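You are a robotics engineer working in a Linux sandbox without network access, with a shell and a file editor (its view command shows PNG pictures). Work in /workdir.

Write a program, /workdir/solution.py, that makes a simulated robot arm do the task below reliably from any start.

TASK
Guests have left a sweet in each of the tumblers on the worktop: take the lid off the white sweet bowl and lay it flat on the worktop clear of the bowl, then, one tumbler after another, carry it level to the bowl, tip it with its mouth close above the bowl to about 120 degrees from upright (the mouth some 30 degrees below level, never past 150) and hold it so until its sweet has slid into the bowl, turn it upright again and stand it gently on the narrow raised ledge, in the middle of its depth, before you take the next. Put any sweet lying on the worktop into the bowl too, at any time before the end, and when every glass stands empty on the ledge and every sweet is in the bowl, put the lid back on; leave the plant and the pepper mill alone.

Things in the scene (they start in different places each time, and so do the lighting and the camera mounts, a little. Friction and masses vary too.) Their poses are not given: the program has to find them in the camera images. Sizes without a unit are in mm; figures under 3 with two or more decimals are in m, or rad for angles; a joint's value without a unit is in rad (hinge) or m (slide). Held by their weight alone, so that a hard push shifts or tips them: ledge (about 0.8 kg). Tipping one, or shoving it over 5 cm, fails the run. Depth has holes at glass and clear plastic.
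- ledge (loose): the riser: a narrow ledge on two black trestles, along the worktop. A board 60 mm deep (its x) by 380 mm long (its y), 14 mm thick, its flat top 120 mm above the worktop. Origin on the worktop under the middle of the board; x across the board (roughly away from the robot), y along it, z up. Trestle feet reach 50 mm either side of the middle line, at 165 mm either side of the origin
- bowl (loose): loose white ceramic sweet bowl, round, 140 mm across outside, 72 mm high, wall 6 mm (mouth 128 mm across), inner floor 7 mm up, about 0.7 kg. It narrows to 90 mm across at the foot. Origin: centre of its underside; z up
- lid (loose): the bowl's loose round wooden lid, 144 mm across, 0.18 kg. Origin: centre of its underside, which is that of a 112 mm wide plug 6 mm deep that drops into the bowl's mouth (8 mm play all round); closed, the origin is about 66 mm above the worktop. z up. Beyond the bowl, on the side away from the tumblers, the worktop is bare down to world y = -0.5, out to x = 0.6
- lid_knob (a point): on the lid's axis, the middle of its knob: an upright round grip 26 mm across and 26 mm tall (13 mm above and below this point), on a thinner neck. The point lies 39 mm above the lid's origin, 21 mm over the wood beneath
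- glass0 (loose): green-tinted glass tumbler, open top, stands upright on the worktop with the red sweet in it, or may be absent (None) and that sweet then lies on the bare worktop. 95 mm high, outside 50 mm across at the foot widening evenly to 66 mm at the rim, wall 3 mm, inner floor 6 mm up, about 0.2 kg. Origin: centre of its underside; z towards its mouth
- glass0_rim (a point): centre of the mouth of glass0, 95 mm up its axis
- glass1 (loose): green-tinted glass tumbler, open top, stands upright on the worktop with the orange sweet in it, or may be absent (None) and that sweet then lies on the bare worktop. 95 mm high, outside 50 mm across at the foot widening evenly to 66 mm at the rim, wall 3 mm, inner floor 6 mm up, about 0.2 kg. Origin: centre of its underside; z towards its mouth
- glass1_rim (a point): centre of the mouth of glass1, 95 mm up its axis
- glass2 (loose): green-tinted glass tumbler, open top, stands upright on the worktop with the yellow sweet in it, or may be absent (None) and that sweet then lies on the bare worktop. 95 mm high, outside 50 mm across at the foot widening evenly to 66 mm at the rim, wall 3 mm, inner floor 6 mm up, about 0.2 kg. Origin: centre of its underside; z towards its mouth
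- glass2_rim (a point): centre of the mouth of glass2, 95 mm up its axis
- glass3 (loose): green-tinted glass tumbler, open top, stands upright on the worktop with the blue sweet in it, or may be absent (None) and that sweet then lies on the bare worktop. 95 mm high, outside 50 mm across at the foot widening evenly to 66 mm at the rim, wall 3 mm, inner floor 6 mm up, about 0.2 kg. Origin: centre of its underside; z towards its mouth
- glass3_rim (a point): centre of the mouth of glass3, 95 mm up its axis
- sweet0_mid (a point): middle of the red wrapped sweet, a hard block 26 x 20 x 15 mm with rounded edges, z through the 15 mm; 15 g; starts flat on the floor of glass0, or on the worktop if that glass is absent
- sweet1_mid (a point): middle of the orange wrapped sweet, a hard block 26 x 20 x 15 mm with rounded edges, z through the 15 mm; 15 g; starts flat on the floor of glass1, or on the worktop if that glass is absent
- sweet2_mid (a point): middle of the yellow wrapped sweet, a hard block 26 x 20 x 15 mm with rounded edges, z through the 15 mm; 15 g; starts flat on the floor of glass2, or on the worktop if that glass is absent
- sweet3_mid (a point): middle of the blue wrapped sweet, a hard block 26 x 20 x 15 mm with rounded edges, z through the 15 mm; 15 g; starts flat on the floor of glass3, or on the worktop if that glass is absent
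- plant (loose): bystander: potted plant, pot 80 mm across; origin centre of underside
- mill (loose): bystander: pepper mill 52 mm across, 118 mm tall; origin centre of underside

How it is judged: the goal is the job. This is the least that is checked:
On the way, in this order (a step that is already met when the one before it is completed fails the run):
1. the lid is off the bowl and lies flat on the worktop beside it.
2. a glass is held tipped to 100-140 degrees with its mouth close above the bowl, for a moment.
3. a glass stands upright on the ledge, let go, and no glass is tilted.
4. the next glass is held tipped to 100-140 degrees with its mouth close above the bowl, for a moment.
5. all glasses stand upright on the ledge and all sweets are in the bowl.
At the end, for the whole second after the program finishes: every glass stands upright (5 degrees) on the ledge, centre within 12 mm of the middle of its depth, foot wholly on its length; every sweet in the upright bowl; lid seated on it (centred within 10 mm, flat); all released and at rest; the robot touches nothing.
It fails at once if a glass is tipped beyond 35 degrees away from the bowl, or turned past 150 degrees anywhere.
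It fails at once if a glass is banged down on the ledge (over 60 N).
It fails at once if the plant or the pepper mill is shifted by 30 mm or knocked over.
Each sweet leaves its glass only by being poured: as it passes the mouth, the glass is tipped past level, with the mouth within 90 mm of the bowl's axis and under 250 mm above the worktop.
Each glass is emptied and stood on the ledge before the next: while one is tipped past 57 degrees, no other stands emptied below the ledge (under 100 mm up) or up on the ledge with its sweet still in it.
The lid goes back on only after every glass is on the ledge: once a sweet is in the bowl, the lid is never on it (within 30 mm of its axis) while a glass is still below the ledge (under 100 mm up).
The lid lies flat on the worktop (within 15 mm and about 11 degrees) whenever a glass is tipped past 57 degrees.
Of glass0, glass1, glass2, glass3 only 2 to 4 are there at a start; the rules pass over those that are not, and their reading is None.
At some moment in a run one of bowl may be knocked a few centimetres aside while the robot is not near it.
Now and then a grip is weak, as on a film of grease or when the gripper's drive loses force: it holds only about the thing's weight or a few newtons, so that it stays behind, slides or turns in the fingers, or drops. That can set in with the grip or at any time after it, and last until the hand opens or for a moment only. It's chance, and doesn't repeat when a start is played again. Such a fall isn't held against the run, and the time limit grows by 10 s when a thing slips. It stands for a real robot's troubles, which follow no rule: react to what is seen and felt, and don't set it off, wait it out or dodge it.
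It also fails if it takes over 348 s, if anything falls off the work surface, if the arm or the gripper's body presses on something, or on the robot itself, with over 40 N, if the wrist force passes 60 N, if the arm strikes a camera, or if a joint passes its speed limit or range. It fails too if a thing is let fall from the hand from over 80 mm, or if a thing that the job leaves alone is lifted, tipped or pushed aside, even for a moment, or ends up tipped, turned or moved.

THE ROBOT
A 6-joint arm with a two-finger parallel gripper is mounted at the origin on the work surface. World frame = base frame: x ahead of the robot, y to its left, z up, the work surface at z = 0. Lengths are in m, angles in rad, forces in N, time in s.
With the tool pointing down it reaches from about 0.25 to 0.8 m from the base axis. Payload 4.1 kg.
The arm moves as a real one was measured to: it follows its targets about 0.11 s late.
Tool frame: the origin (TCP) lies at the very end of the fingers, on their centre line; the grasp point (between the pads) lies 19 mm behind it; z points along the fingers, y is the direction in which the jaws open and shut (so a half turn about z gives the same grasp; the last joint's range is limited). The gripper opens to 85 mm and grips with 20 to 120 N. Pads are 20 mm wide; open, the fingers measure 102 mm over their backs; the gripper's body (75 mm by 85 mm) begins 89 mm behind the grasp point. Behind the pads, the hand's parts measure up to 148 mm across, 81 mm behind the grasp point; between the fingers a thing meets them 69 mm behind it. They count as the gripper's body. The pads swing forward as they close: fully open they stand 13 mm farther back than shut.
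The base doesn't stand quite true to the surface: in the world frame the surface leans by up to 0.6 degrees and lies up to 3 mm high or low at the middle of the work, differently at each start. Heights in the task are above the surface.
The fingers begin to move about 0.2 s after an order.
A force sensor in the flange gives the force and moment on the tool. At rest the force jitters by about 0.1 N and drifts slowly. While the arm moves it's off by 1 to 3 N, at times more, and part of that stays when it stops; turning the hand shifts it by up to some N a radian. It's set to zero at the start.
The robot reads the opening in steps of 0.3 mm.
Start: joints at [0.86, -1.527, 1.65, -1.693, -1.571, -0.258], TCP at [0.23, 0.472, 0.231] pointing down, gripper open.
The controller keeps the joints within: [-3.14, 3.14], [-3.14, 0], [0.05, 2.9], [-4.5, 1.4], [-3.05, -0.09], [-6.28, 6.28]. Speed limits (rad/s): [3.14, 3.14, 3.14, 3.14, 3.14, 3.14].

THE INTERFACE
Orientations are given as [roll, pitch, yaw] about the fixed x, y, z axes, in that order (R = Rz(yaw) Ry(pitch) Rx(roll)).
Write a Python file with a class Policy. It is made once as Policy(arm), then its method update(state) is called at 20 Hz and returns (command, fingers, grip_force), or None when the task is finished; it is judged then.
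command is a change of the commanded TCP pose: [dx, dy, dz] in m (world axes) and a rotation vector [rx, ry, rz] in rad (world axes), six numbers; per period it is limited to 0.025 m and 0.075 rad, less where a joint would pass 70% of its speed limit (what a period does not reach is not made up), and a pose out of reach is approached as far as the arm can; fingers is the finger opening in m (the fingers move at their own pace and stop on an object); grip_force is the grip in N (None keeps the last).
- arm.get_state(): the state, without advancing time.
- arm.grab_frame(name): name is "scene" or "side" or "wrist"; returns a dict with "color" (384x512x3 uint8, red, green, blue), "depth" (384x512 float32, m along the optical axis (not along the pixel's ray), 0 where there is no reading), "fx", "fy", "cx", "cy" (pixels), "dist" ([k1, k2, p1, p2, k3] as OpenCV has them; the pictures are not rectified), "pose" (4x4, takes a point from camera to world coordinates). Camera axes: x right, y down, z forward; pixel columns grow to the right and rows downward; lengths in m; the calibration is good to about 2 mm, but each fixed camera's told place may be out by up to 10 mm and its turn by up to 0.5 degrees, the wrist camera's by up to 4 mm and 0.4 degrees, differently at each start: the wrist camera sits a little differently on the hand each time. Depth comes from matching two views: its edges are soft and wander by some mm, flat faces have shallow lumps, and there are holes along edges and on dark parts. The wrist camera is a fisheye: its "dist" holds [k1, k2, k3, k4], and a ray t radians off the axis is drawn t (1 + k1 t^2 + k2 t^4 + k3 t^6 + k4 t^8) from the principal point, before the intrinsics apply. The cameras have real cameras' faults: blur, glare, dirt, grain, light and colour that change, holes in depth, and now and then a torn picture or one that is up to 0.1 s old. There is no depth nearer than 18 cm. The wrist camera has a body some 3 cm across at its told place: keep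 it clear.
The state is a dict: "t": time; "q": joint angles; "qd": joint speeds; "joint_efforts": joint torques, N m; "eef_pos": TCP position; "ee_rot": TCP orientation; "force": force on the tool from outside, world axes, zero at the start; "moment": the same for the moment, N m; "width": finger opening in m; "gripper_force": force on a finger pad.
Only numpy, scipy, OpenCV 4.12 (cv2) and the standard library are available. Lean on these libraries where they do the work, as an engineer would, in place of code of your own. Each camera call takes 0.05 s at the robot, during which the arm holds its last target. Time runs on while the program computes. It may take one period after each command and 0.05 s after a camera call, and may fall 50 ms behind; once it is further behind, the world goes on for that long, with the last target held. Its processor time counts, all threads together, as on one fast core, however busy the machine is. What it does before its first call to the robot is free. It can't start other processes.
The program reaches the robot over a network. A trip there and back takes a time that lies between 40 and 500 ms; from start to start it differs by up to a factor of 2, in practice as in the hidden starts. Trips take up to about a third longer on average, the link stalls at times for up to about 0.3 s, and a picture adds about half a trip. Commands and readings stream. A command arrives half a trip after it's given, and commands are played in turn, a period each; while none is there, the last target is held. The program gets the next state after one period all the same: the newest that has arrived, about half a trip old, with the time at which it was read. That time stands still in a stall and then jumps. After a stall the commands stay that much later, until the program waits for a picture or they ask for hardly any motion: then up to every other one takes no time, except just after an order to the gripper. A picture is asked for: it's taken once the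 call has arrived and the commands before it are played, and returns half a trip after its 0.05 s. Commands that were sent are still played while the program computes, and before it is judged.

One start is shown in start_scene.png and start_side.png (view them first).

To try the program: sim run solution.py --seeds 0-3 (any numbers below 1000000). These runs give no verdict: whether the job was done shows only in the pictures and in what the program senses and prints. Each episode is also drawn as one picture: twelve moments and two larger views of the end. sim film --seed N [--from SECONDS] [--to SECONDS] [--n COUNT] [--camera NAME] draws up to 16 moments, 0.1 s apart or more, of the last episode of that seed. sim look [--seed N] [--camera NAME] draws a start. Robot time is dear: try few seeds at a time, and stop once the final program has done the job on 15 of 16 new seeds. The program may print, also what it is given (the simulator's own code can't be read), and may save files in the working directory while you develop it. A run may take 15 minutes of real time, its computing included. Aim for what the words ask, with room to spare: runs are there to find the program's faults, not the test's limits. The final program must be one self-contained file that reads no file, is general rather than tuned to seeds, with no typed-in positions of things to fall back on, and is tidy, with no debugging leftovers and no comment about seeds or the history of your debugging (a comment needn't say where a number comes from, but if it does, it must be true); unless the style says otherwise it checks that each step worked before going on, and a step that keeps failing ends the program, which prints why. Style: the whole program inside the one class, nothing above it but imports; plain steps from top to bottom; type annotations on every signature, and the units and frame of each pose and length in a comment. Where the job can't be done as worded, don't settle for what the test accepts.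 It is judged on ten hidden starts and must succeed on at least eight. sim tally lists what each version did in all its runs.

```bash
cd /workdir; ls -la; sim --help; nproc; python3 -V
```

View /workdir/start_scene.png

View /workdir/start_side.png

```text
total 388
drwxr-xr-x  3 agent agent   4096 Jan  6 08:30 .
drwxr-xr-x 23 root  root    4096 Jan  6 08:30 ..
drwxr-xr-x  2 agent agent   4096 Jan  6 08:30 pics
-rw-r--r--  1 agent agent 176747 Jan  1  1970 start_scene.png
-rw-r--r--  1 agent agent 201951 Jan  1  1970 start_side.png
usage: sim [-h] {run,look,film,tally} ...

positional arguments:
  {run,look,film,tally}

options:
  -h, --help            show this help message and exit
4
Python 3.13.15
```

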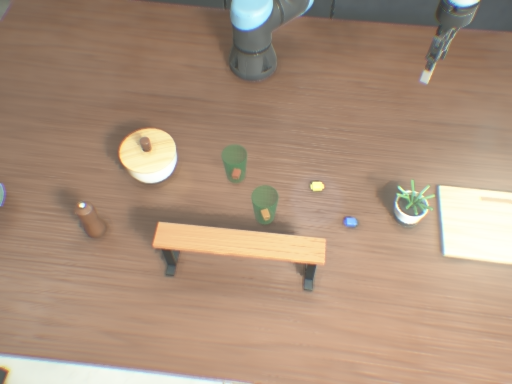

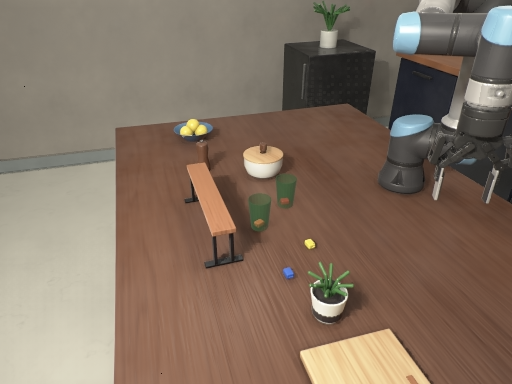

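```bash
cd /workdir; for c in run look film tally; do sim $c --help; done; ls pics; python3 -c "import numpy,scipy,cv2;print(numpy.__version__,scipy.__version__,cv2.__version__)"; pip list 2>/dev/null
```

```bash
cd /workdir; for s in 1 2 3 4 5 6; do sim look --seed $s; done; ls pics
```

```text
usage: sim run [-h] [--seeds SEEDS] [--film] program

positional arguments:
  program

options:
  -h, --help     show this help message and exit
  --seeds SEEDS
  --film
usage: sim look [-h] [--seed SEED] [--camera CAMERA]

options:
  -h, --help       show this help message and exit
  --seed SEED
  --camera CAMERA
usage: sim film [-h] [--seed SEED] [--from START] [--to STOP] [--n N]
                [--camera CAMERA]

options:
  -h, --help       show this help message and exit
  --seed SEED
  --from START
  --to STOP
  --n N
  --camera CAMERA
usage: sim tally [-h] [program]

positional arguments:
  program

options:
  -h, --help  show this help message and exit
2.3.5 1.16.1 4.12.0
```

```text
picture: /workdir/pics/look_1.png
picture: /workdir/pics/look_2.png
picture: /workdir/pics/look_3.png
picture: /workdir/pics/look_4.png
picture: /workdir/pics/look_5.png
picture: /workdir/pics/look_6.png
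look_1.png
look_2.png
look_3.png
look_4.png
look_5.png
look_6.png
```

```bash
cd /workdir; python3 -c "
import cv2,numpy as np
im=[cv2.imread(f'pics/look_{i}.png') for i in range(1,7)]
print(im[0].shape)
cv2.imwrite('m.png',np.vstack([np.hstack(im[i:i+2]) for i in (0,2,4)]))"
```

View /workdir/m.png

```text
(384, 512, 3)
```

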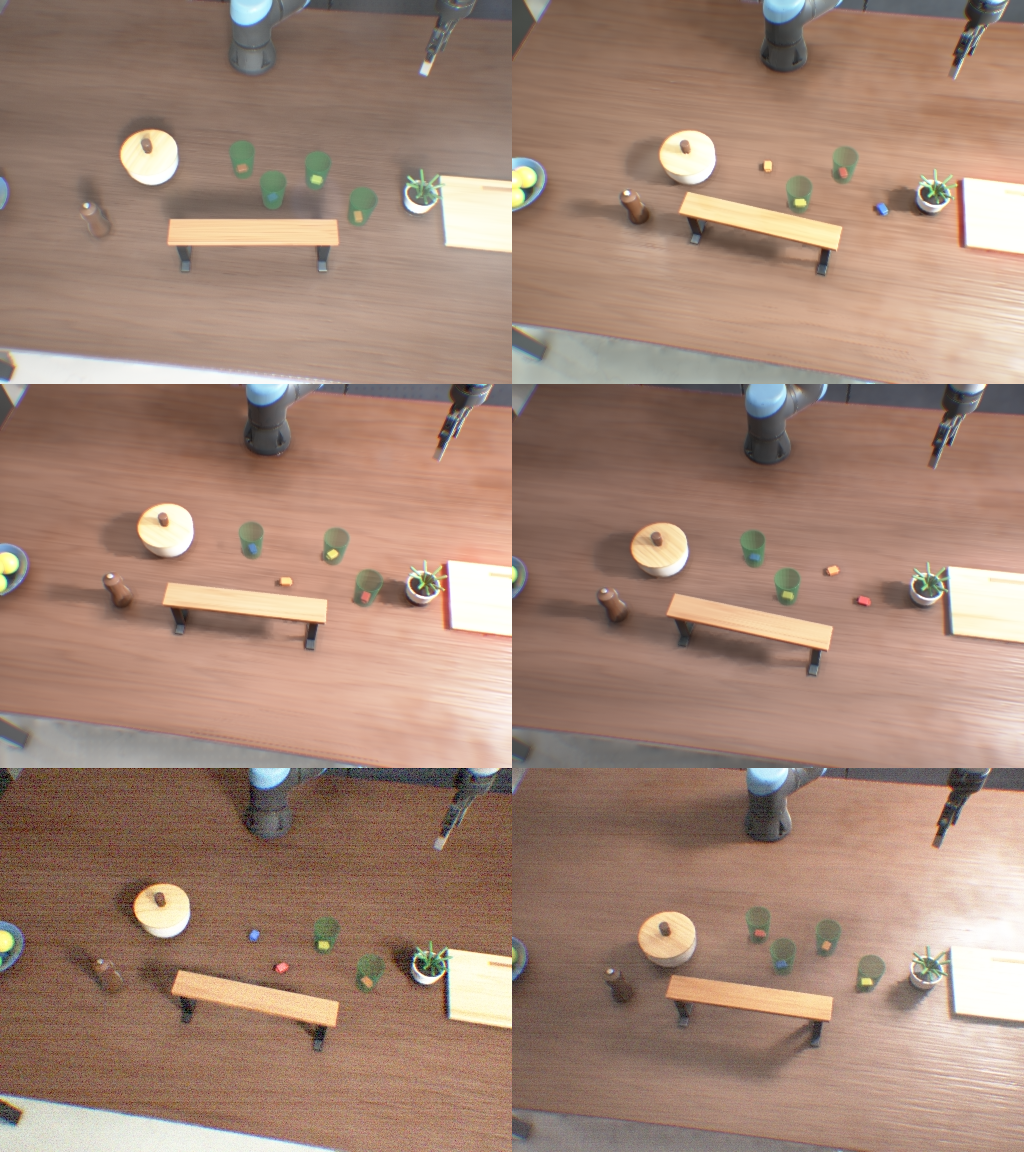

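```bash
cd /workdir; mkdir -p d; cat > cap.py <<'E'
import numpy as np, pickle, time, os
from scipy.spatial.transform import Rotation as R
class Policy:
    def __init__(s, arm):
        s.arm=arm; s.g=s.run(); s.fr=[]; s.log=[]
    def update(s, st):
        s.st=st; s.log.append(st)
        return next(s.g,None)
    def snap(s,names):
        for n in names:
            f=s.arm.grab_frame(n); st=s.arm.get_state(); s.fr.append((n,f,st))
    def go(s,p,r):
        p=np.array(p); d=p-s.p; rv=(r*s.r.inv()).as_rotvec()
        n=int(max(np.linalg.norm(d)/0.012,np.linalg.norm(rv)/0.035,8))
        u=np.diff((1-np.cos(np.linspace(0,np.pi,n+1)))/2)
        for k in u: yield (np.r_[d*k,rv*k],0.085,40)
        s.p=p;s.r=r
        for k in range(16): yield (np.zeros(6),0.085,40)
        print(round(s.st['t'],2),s.st['eef_pos'],p,np.round(s.st['q'],2),s.st['force'])
    def run(s):
        print(s.st)
        s.p=np.array(s.st['eef_pos']); s.r=R.from_euler('xyz',s.st['ee_rot']); r0=s.r
        s.snap(['scene','side','wrist','scene','side'])
        for n,f,_ in s.fr[:3]: print(n,{k:v for k,v in f.items() if k not in('color','depth')})
        for p in [(0.42,0.2,0.28),(0.42,0.0,0.28),(0.42,-0.2,0.28)]:
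            yield from s.go(p,r0); s.snap(['wrist'])
        s.snap(['scene','side'])
        pickle.dump((s.fr,s.log),open(f'd/cap_{time.time():.2f}.pkl','wb'))
E
sim run cap.py --seeds 0-0; ls d pics
```

```text
seed 0: ran (10.32 s)
  peaks (forces smoothed over 0.04 s; joint_speed as a share of its limit): {'wrist_N': 1.68, 'joint_speed': 0.28}
  printed:
    {'t': 0.0, 'q': array([ 0.859896, -1.527096,  1.649604, -1.6932  , -1.5708  , -0.258108]), 'qd': array([ 3.15399474e-04, -2.67359017e-04, -1.42513020e-03,  3.13215622e-05,
           -1.23851987e-03,  9.21427559e-05]), 'joint_efforts': array([-4.79973733e-03, -2.49127692e+01, -2.29435340e+01, -2.54862928e+00,
           -6.11088076e-03,  1.36365390e-02]), 'eef_pos': array([0.2296741 , 0.47208031, 0.23115472]), 'ee_rot': array([-3.14156958e+00,  1.01808525e-04,  1.11800400e+00]), 'force': array([0., 0., 0.]), 'moment': array([-7.61587444e-05, -1.07157786e-03,  6.48208594e-04]), 'gripper_force': 0.0, 'width': 0.08532400000000001}
    scene {'fx': 480.40000000000003, 'fy': 480.40000000000003, 'cx': 265.58000000000004, 'cy': 195.02, 'dist': array([0.0734, 0.    , 0.    , 0.    , 0.    ]), 'pose': array([[-0.15636944,  0.85022287, -0.50266258,  1.15478319],
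           [ 0.98759554,  0.14194375, -0.06713438,  0.17681407],
           [ 0.01427063, -0.50692509, -0.86187198,  1.1283866 ],
           [ 0.        ,  0.        ,  0.        ,  1.        ]])}
    side {'fx': 400.16, 'fy': 400.16, 'cx': 253.18, 'cy': 190.7, 'dist': array([0.069, 0.   , 0.   , 0.   , 0.   ]), 'pose': array([[-0.96385121,  0.12146899, -0.23714157,  0.8381991 ],
           [ 0.26545498,  0.51429064, -0.81549911,  1.01171047],
           [ 0.02290183, -0.84897021, -0.5279442 ,  0.69000875],
           [ 0.        ,  0.        ,  0.        ,  1.        ]])}
    wrist {'fx': 122.0, 'fy': 121.75999999999999, 'cx': 256.3, 'cy': 189.62, 'dist': array([ 0.1013, -0.0175,  0.    ,  0.    ]), 'pose': array([[ 8.99227516e-01, -4.24512683e-01, -1.05730114e-01,
             2.57339467e-01],
           [-4.37480662e-01, -8.72161910e-01, -2.18961806e-01,
             5.39363099e-01],
           [ 7.38285492e-04,  2.43151361e-01, -9.69988077e-01,
             4.19787563e-01],
           [ 0.00000000e+00,  0.00000000e+00,  0.00000000e+00,
             1.00000000e+00]])}
    3.87 [0.42000217 0.20000048 0.28000829] [0.42 0.2  0.28] [ 0.15 -1.68  1.67 -1.56 -1.57 -0.97] [-1.34643595  0.86661229 -0.51711746]
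    5.83 [4.19998660e-01 4.00624190e-06 2.80006167e-01] [0.42 0.   0.28] [-0.32 -1.79  1.77 -1.54 -1.57 -1.44] [-0.24191726  0.31451715 -0.45188142]
    7.81 [ 0.41999751 -0.19999905  0.28000265] [ 0.42 -0.2   0.28] [-0.74 -1.68  1.67 -1.56 -1.57 -1.85] [ 0.53012184  0.51163243 -0.76133031]
seed 0 drawn, picture: /workdir/pics/film_1_0.png
1 run
d:
cap_1799224330.97.pkl

pics:
film_1_0.png
look_1.png
look_2.png
look_3.png
look_4.png
look_5.png
look_6.png
```

```bash
cd /workdir; cat > v.py <<'E'
import pickle,glob,cv2,numpy as np
from scipy.spatial.transform import Rotation as R
fr,log=pickle.load(open(sorted(glob.glob('d/cap*'))[-1],'rb'))
ims=[]
for i in (0,1,2,5,6,7):
    n,f,st=fr[i]
    d=cv2.applyColorMap(np.clip(f['depth']/(0.8 if n=='wrist' else 1.8)*255,0,255).astype(np.uint8),cv2.COLORMAP_TURBO)
    ims.append(np.hstack([f['color'][...,::-1],d]))
    if n=='wrist':
        T=np.eye(4);T[:3,:3]=R.from_euler('xyz',st['ee_rot']).as_matrix();T[:3,3]=st['eef_pos']
        print(np.round(np.linalg.inv(T)@f['pose'],4))
print([round(f[2]['t'],2) for f in fr])
print(np.round([l['t'] for l in log][:70],2))
cv2.imwrite('m.png',np.hstack([np.vstack(ims[:3]),np.vstack(ims[3:])]))
E
python3 v.py
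```

View /workdir/m.png

View /workdir/pics/film_1_0.png

```text
[[ 0.000e+00 -9.700e-01 -2.431e-01  7.260e-02]
 [ 1.000e+00 -2.000e-04  7.000e-04 -4.600e-03]
 [-8.000e-04 -2.431e-01  9.700e-01 -1.886e-01]
 [ 0.000e+00  0.000e+00  0.000e+00  1.000e+00]]
[[ 0.000e+00 -9.700e-01 -2.431e-01  7.260e-02]
 [ 1.000e+00 -2.000e-04  7.000e-04 -4.600e-03]
 [-8.000e-04 -2.431e-01  9.700e-01 -1.886e-01]
 [ 0.000e+00  0.000e+00  0.000e+00  1.000e+00]]
[[-0.000e+00 -9.700e-01 -2.431e-01  7.260e-02]
 [ 1.000e+00 -2.000e-04  7.000e-04 -4.600e-03]
 [-8.000e-04 -2.431e-01  9.700e-01 -1.886e-01]
 [ 0.000e+00  0.000e+00  0.000e+00  1.000e+00]]
[[-0.000e+00 -9.700e-01 -2.431e-01  7.260e-02]
 [ 1.000e+00 -2.000e-04  7.000e-04 -4.600e-03]
 [-8.000e-04 -2.431e-01  9.700e-01 -1.886e-01]
 [ 0.000e+00  0.000e+00  0.000e+00  1.000e+00]]
[0.27, 0.62, 0.97, 1.33, 1.72, 4.24, 6.22, 8.2, 8.55, 8.93]
[0.   1.77 1.82 1.86 1.92 1.97 2.02 2.05 2.12 2.17 2.21 2.25 2.32 2.37
 2.42 2.47 2.52 2.56 2.62 2.67 2.72 2.76 2.82 2.87 2.91 2.97 3.02 3.07
 3.12 3.17 3.22 3.25 3.31 3.37 3.42 3.47 3.52 3.57 3.62 3.66 3.72 3.77
 3.81 3.87 4.29 4.33 4.39 4.43 4.49 4.53 4.58 4.64 4.69 4.73 4.78 4.84
 4.89 4.94 4.98 5.04 5.08 5.14 5.18 5.24 5.29 5.34 5.38 5.44 5.49 5.53]
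```

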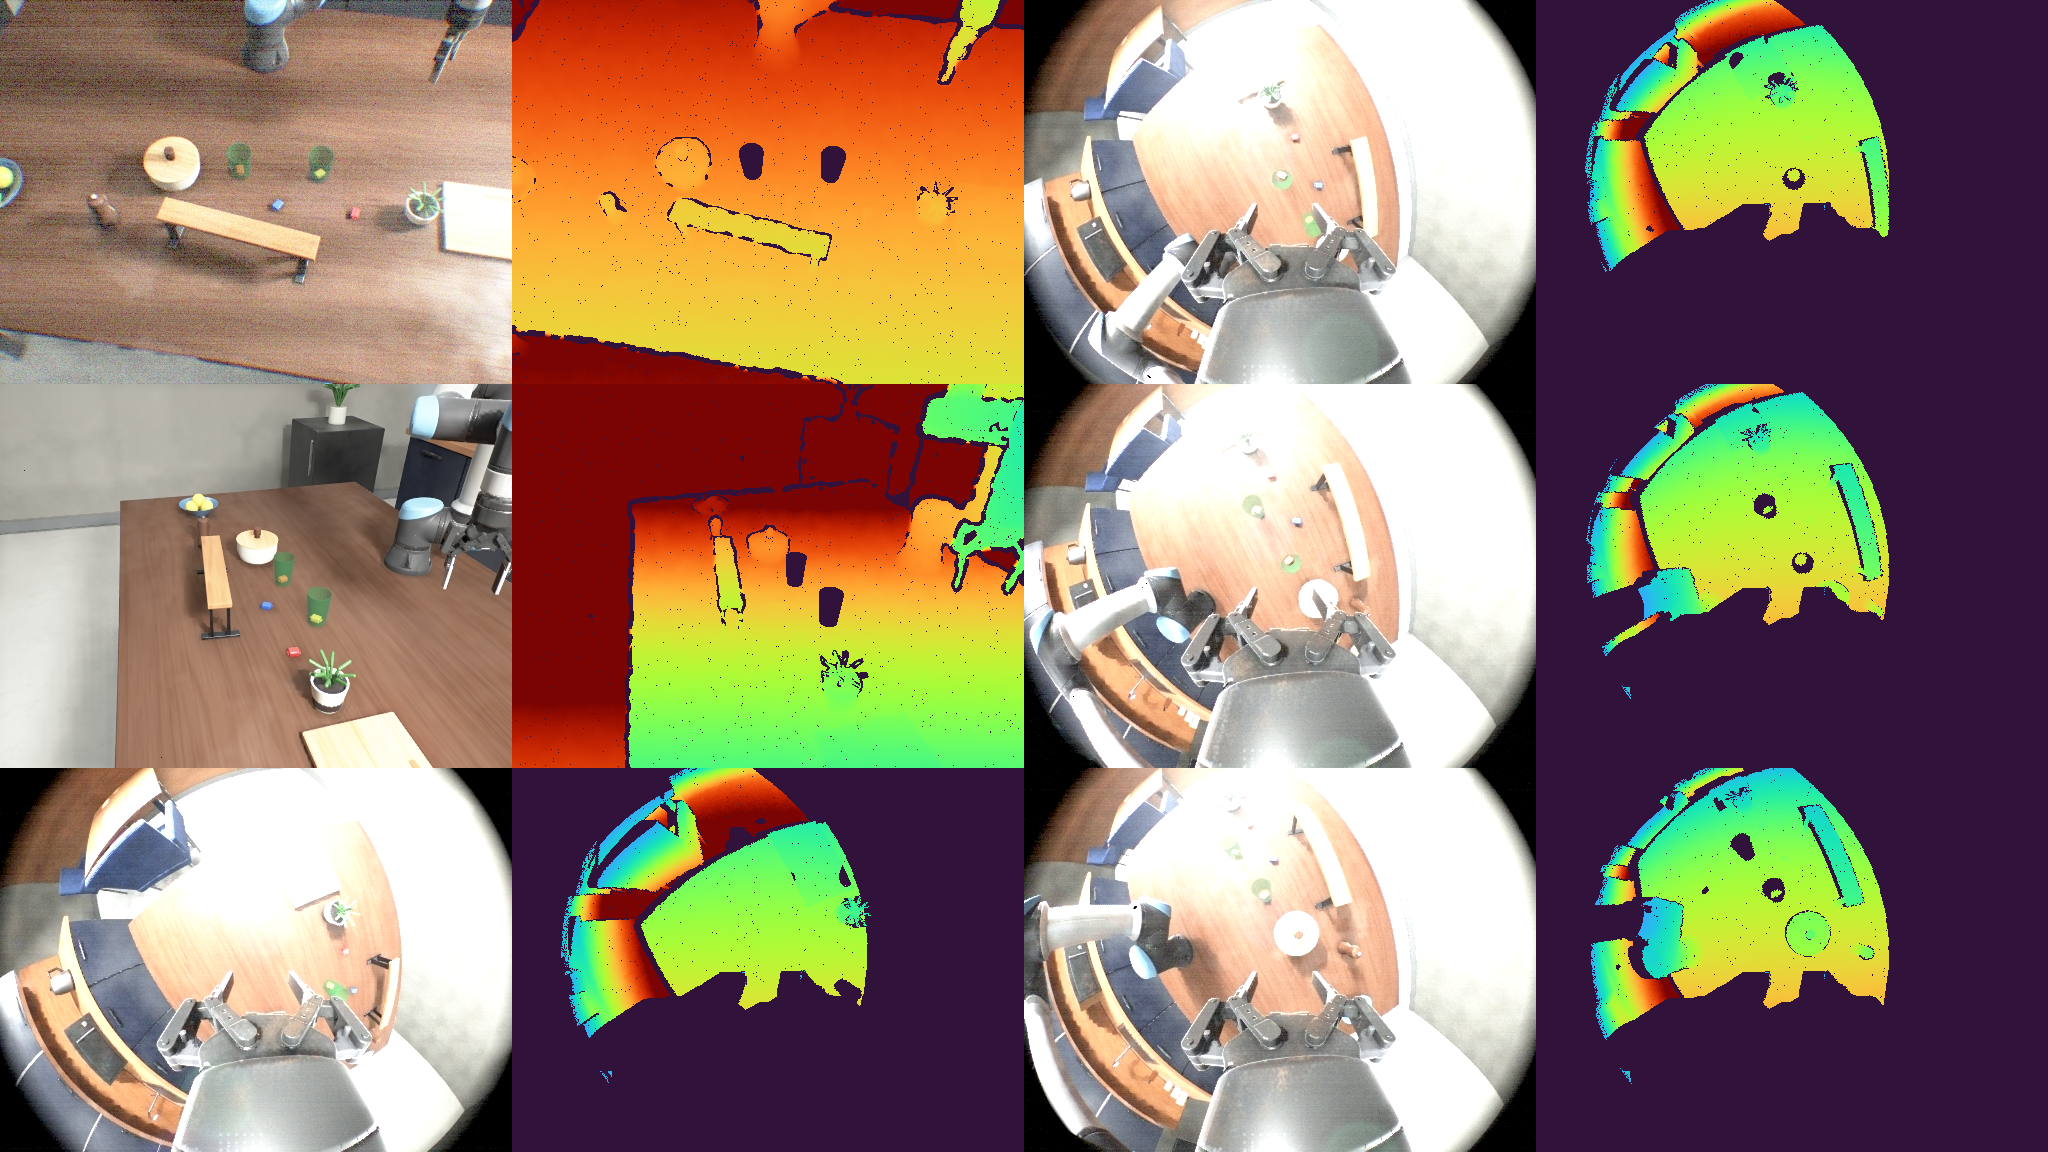

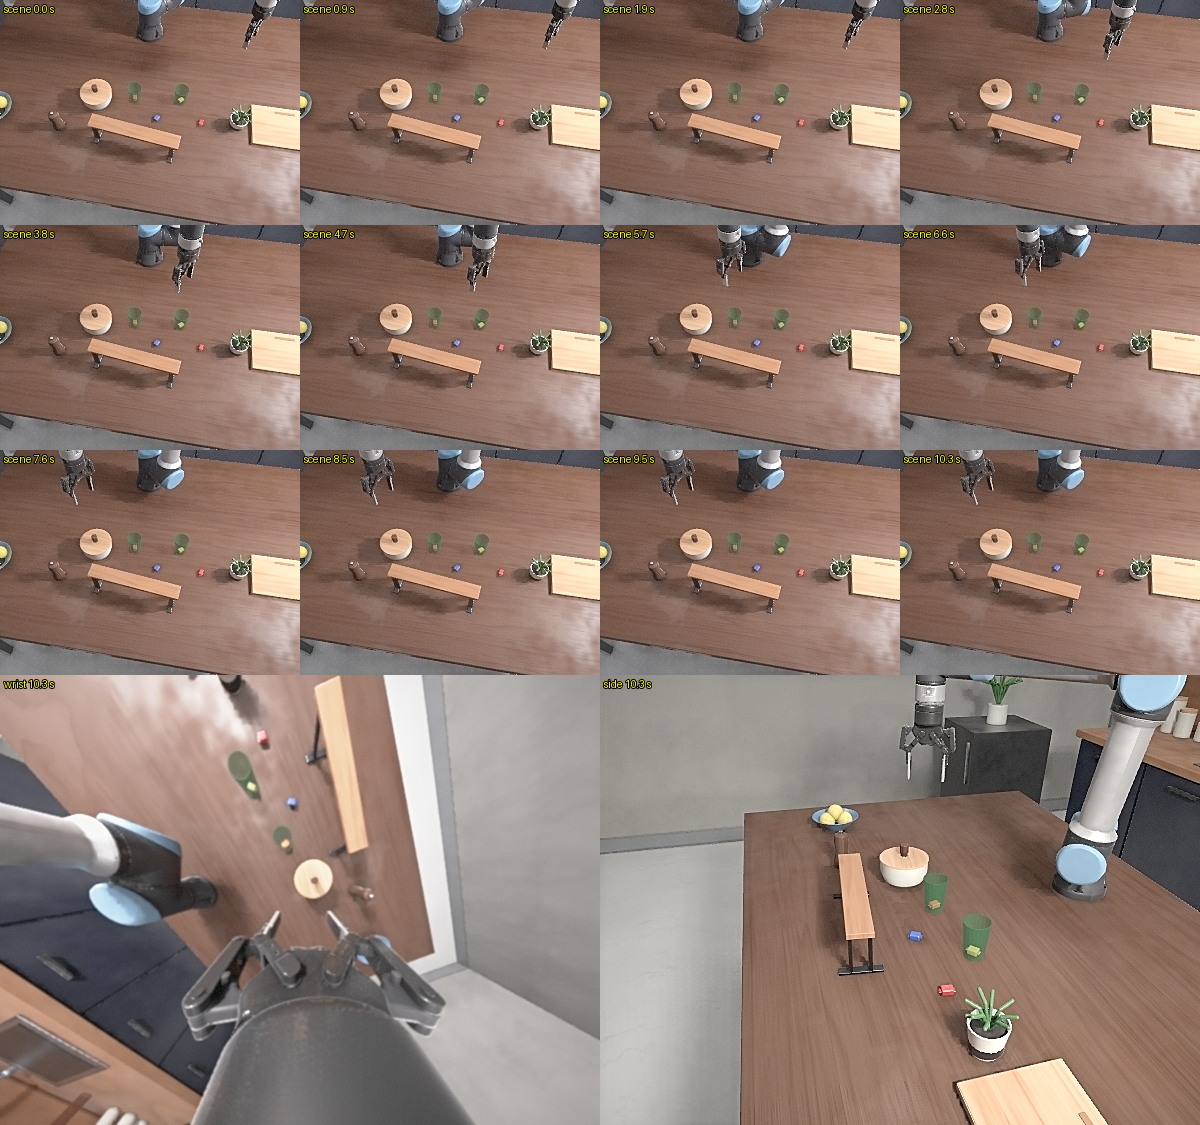

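```bash
cd /workdir; cat > lib.py <<'E'
import pickle,glob,cv2,numpy as np
from scipy.spatial.transform import Rotation as R
def rays(f):
    v,u=np.mgrid[:384,:512]; p=np.stack([u,v],-1).reshape(-1,1,2).astype(float)
    K=np.array([[f['fx'],0,f['cx']],[0,f['fy'],f['cy']],[0,0,1]])
    x=cv2.fisheye.undistortPoints(p,K,f['dist']) if len(f['dist'])==4 else cv2.undistortPoints(p,K,f['dist'])
    return np.concatenate([x.reshape(384,512,2),np.ones((384,512,1))],-1)
def cloud(f):
    return (rays(f)*f['depth'][...,None])@f['pose'][:3,:3].T+f['pose'][:3,3]
E
cat > v2.py <<'E'
from lib import *
fr,log=pickle.load(open(sorted(glob.glob('d/cap*'))[-1],'rb'))
ims=[]
for i in (0,1,6,7):
    n,f,st=fr[i]; P=cloud(f); ok=f['depth']>0
    m=ok&(abs(P[...,2])<0.02)&(P[...,0]>0.2)&(P[...,0]<0.8)&(abs(P[...,1])<0.45)
    Q=P[m]
    for k in range(3):
        c=np.linalg.lstsq(np.c_[Q[:,0]-.5,Q[:,1],np.ones(len(Q))],Q[:,2],rcond=None)[0]; r=Q[:,2]-np.c_[Q[:,0]-.5,Q[:,1],np.ones(len(Q))]@c; Q=Q[abs(r)<2.5*r.std()]
    print(n,c,r.std())
    im=np.zeros((800,1200,3),np.uint8); p=P[ok]; p=p[np.argsort(p[:,2])]
    col=cv2.applyColorMap(np.clip((p[:,2]+.01)/.15*255,0,255).astype(np.uint8)[:,None],cv2.COLORMAP_TURBO)[:,0]
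    for q,cc in zip(p,col):
        if q[2]<0.2 and q[2]>-.05: cv2.circle(im,(int(q[1]*1000+600),int(q[0]*1000-50)),1,cc.tolist(),-1)
    for k in range(1,9): cv2.line(im,(0,k*100-50),(1200,k*100-50),(255,255,255),1)
    for k in range(12): cv2.line(im,(k*100,0),(k*100,800),(255,255,255),1)
    ims.append(im)
cv2.imwrite('m.png',cv2.resize(np.vstack([np.hstack(ims[:2]),np.hstack(ims[2:])]),None,fx=.8,fy=.8,interpolation=cv2.INTER_AREA))
# kinematics
def fk(q):
    d=[.1625,0,0,.1333,.0997,.0996];a=[0,-.425,-.3922,0,0,0];al=[np.pi/2,0,0,np.pi/2,-np.pi/2,0]
    T=np.diag([-1,-1,1,1.])
    for i in range(6):
        c,s,ca,sa=np.cos(q[i]),np.sin(q[i]),np.cos(al[i]),np.sin(al[i])
        T=T@np.array([[c,-s*ca,s*sa,a[i]*c],[s,c*ca,-c*sa,a[i]*s],[0,sa,ca,d[i]],[0,0,0,1]])
    return T
for st in (log[0],log[60],log[-1]):
    T=np.eye(4);T[:3,:3]=R.from_euler('xyz',st['ee_rot']).as_matrix();T[:3,3]=st['eef_pos']
    print(np.round(np.linalg.inv(fk(st['q']))@T,4))
E
python3 v2.py
```

View /workdir/m.png

```text
scene [-0.00570636  0.01093326  0.00572186] 0.002897521528562025
side [-0.00887424  0.01011377 -0.00246088] 0.002311490539004361
wrist [-0.00911786  0.00171384  0.00293354] 0.0020255244470687044
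wrist [-0.01030385  0.00333029  0.00242054] 0.0019917315507075395
[[ 0.000e+00  1.000e+00  0.000e+00 -7.000e-04]
 [-1.000e+00  0.000e+00 -0.000e+00 -3.000e-04]
 [-0.000e+00 -0.000e+00  1.000e+00  2.084e-01]
 [ 0.000e+00  0.000e+00  0.000e+00  1.000e+00]]
[[ 0.000e+00  1.000e+00 -0.000e+00 -1.000e-04]
 [-1.000e+00  0.000e+00  0.000e+00 -7.000e-04]
 [ 0.000e+00  0.000e+00  1.000e+00  2.084e-01]
 [ 0.000e+00  0.000e+00  0.000e+00  1.000e+00]]
[[ 0.000e+00  1.000e+00 -0.000e+00  3.000e-04]
 [-1.000e+00  0.000e+00 -0.000e+00 -6.000e-04]
 [-0.000e+00  0.000e+00  1.000e+00  2.084e-01]
 [ 0.000e+00  0.000e+00  0.000e+00  1.000e+00]]
```

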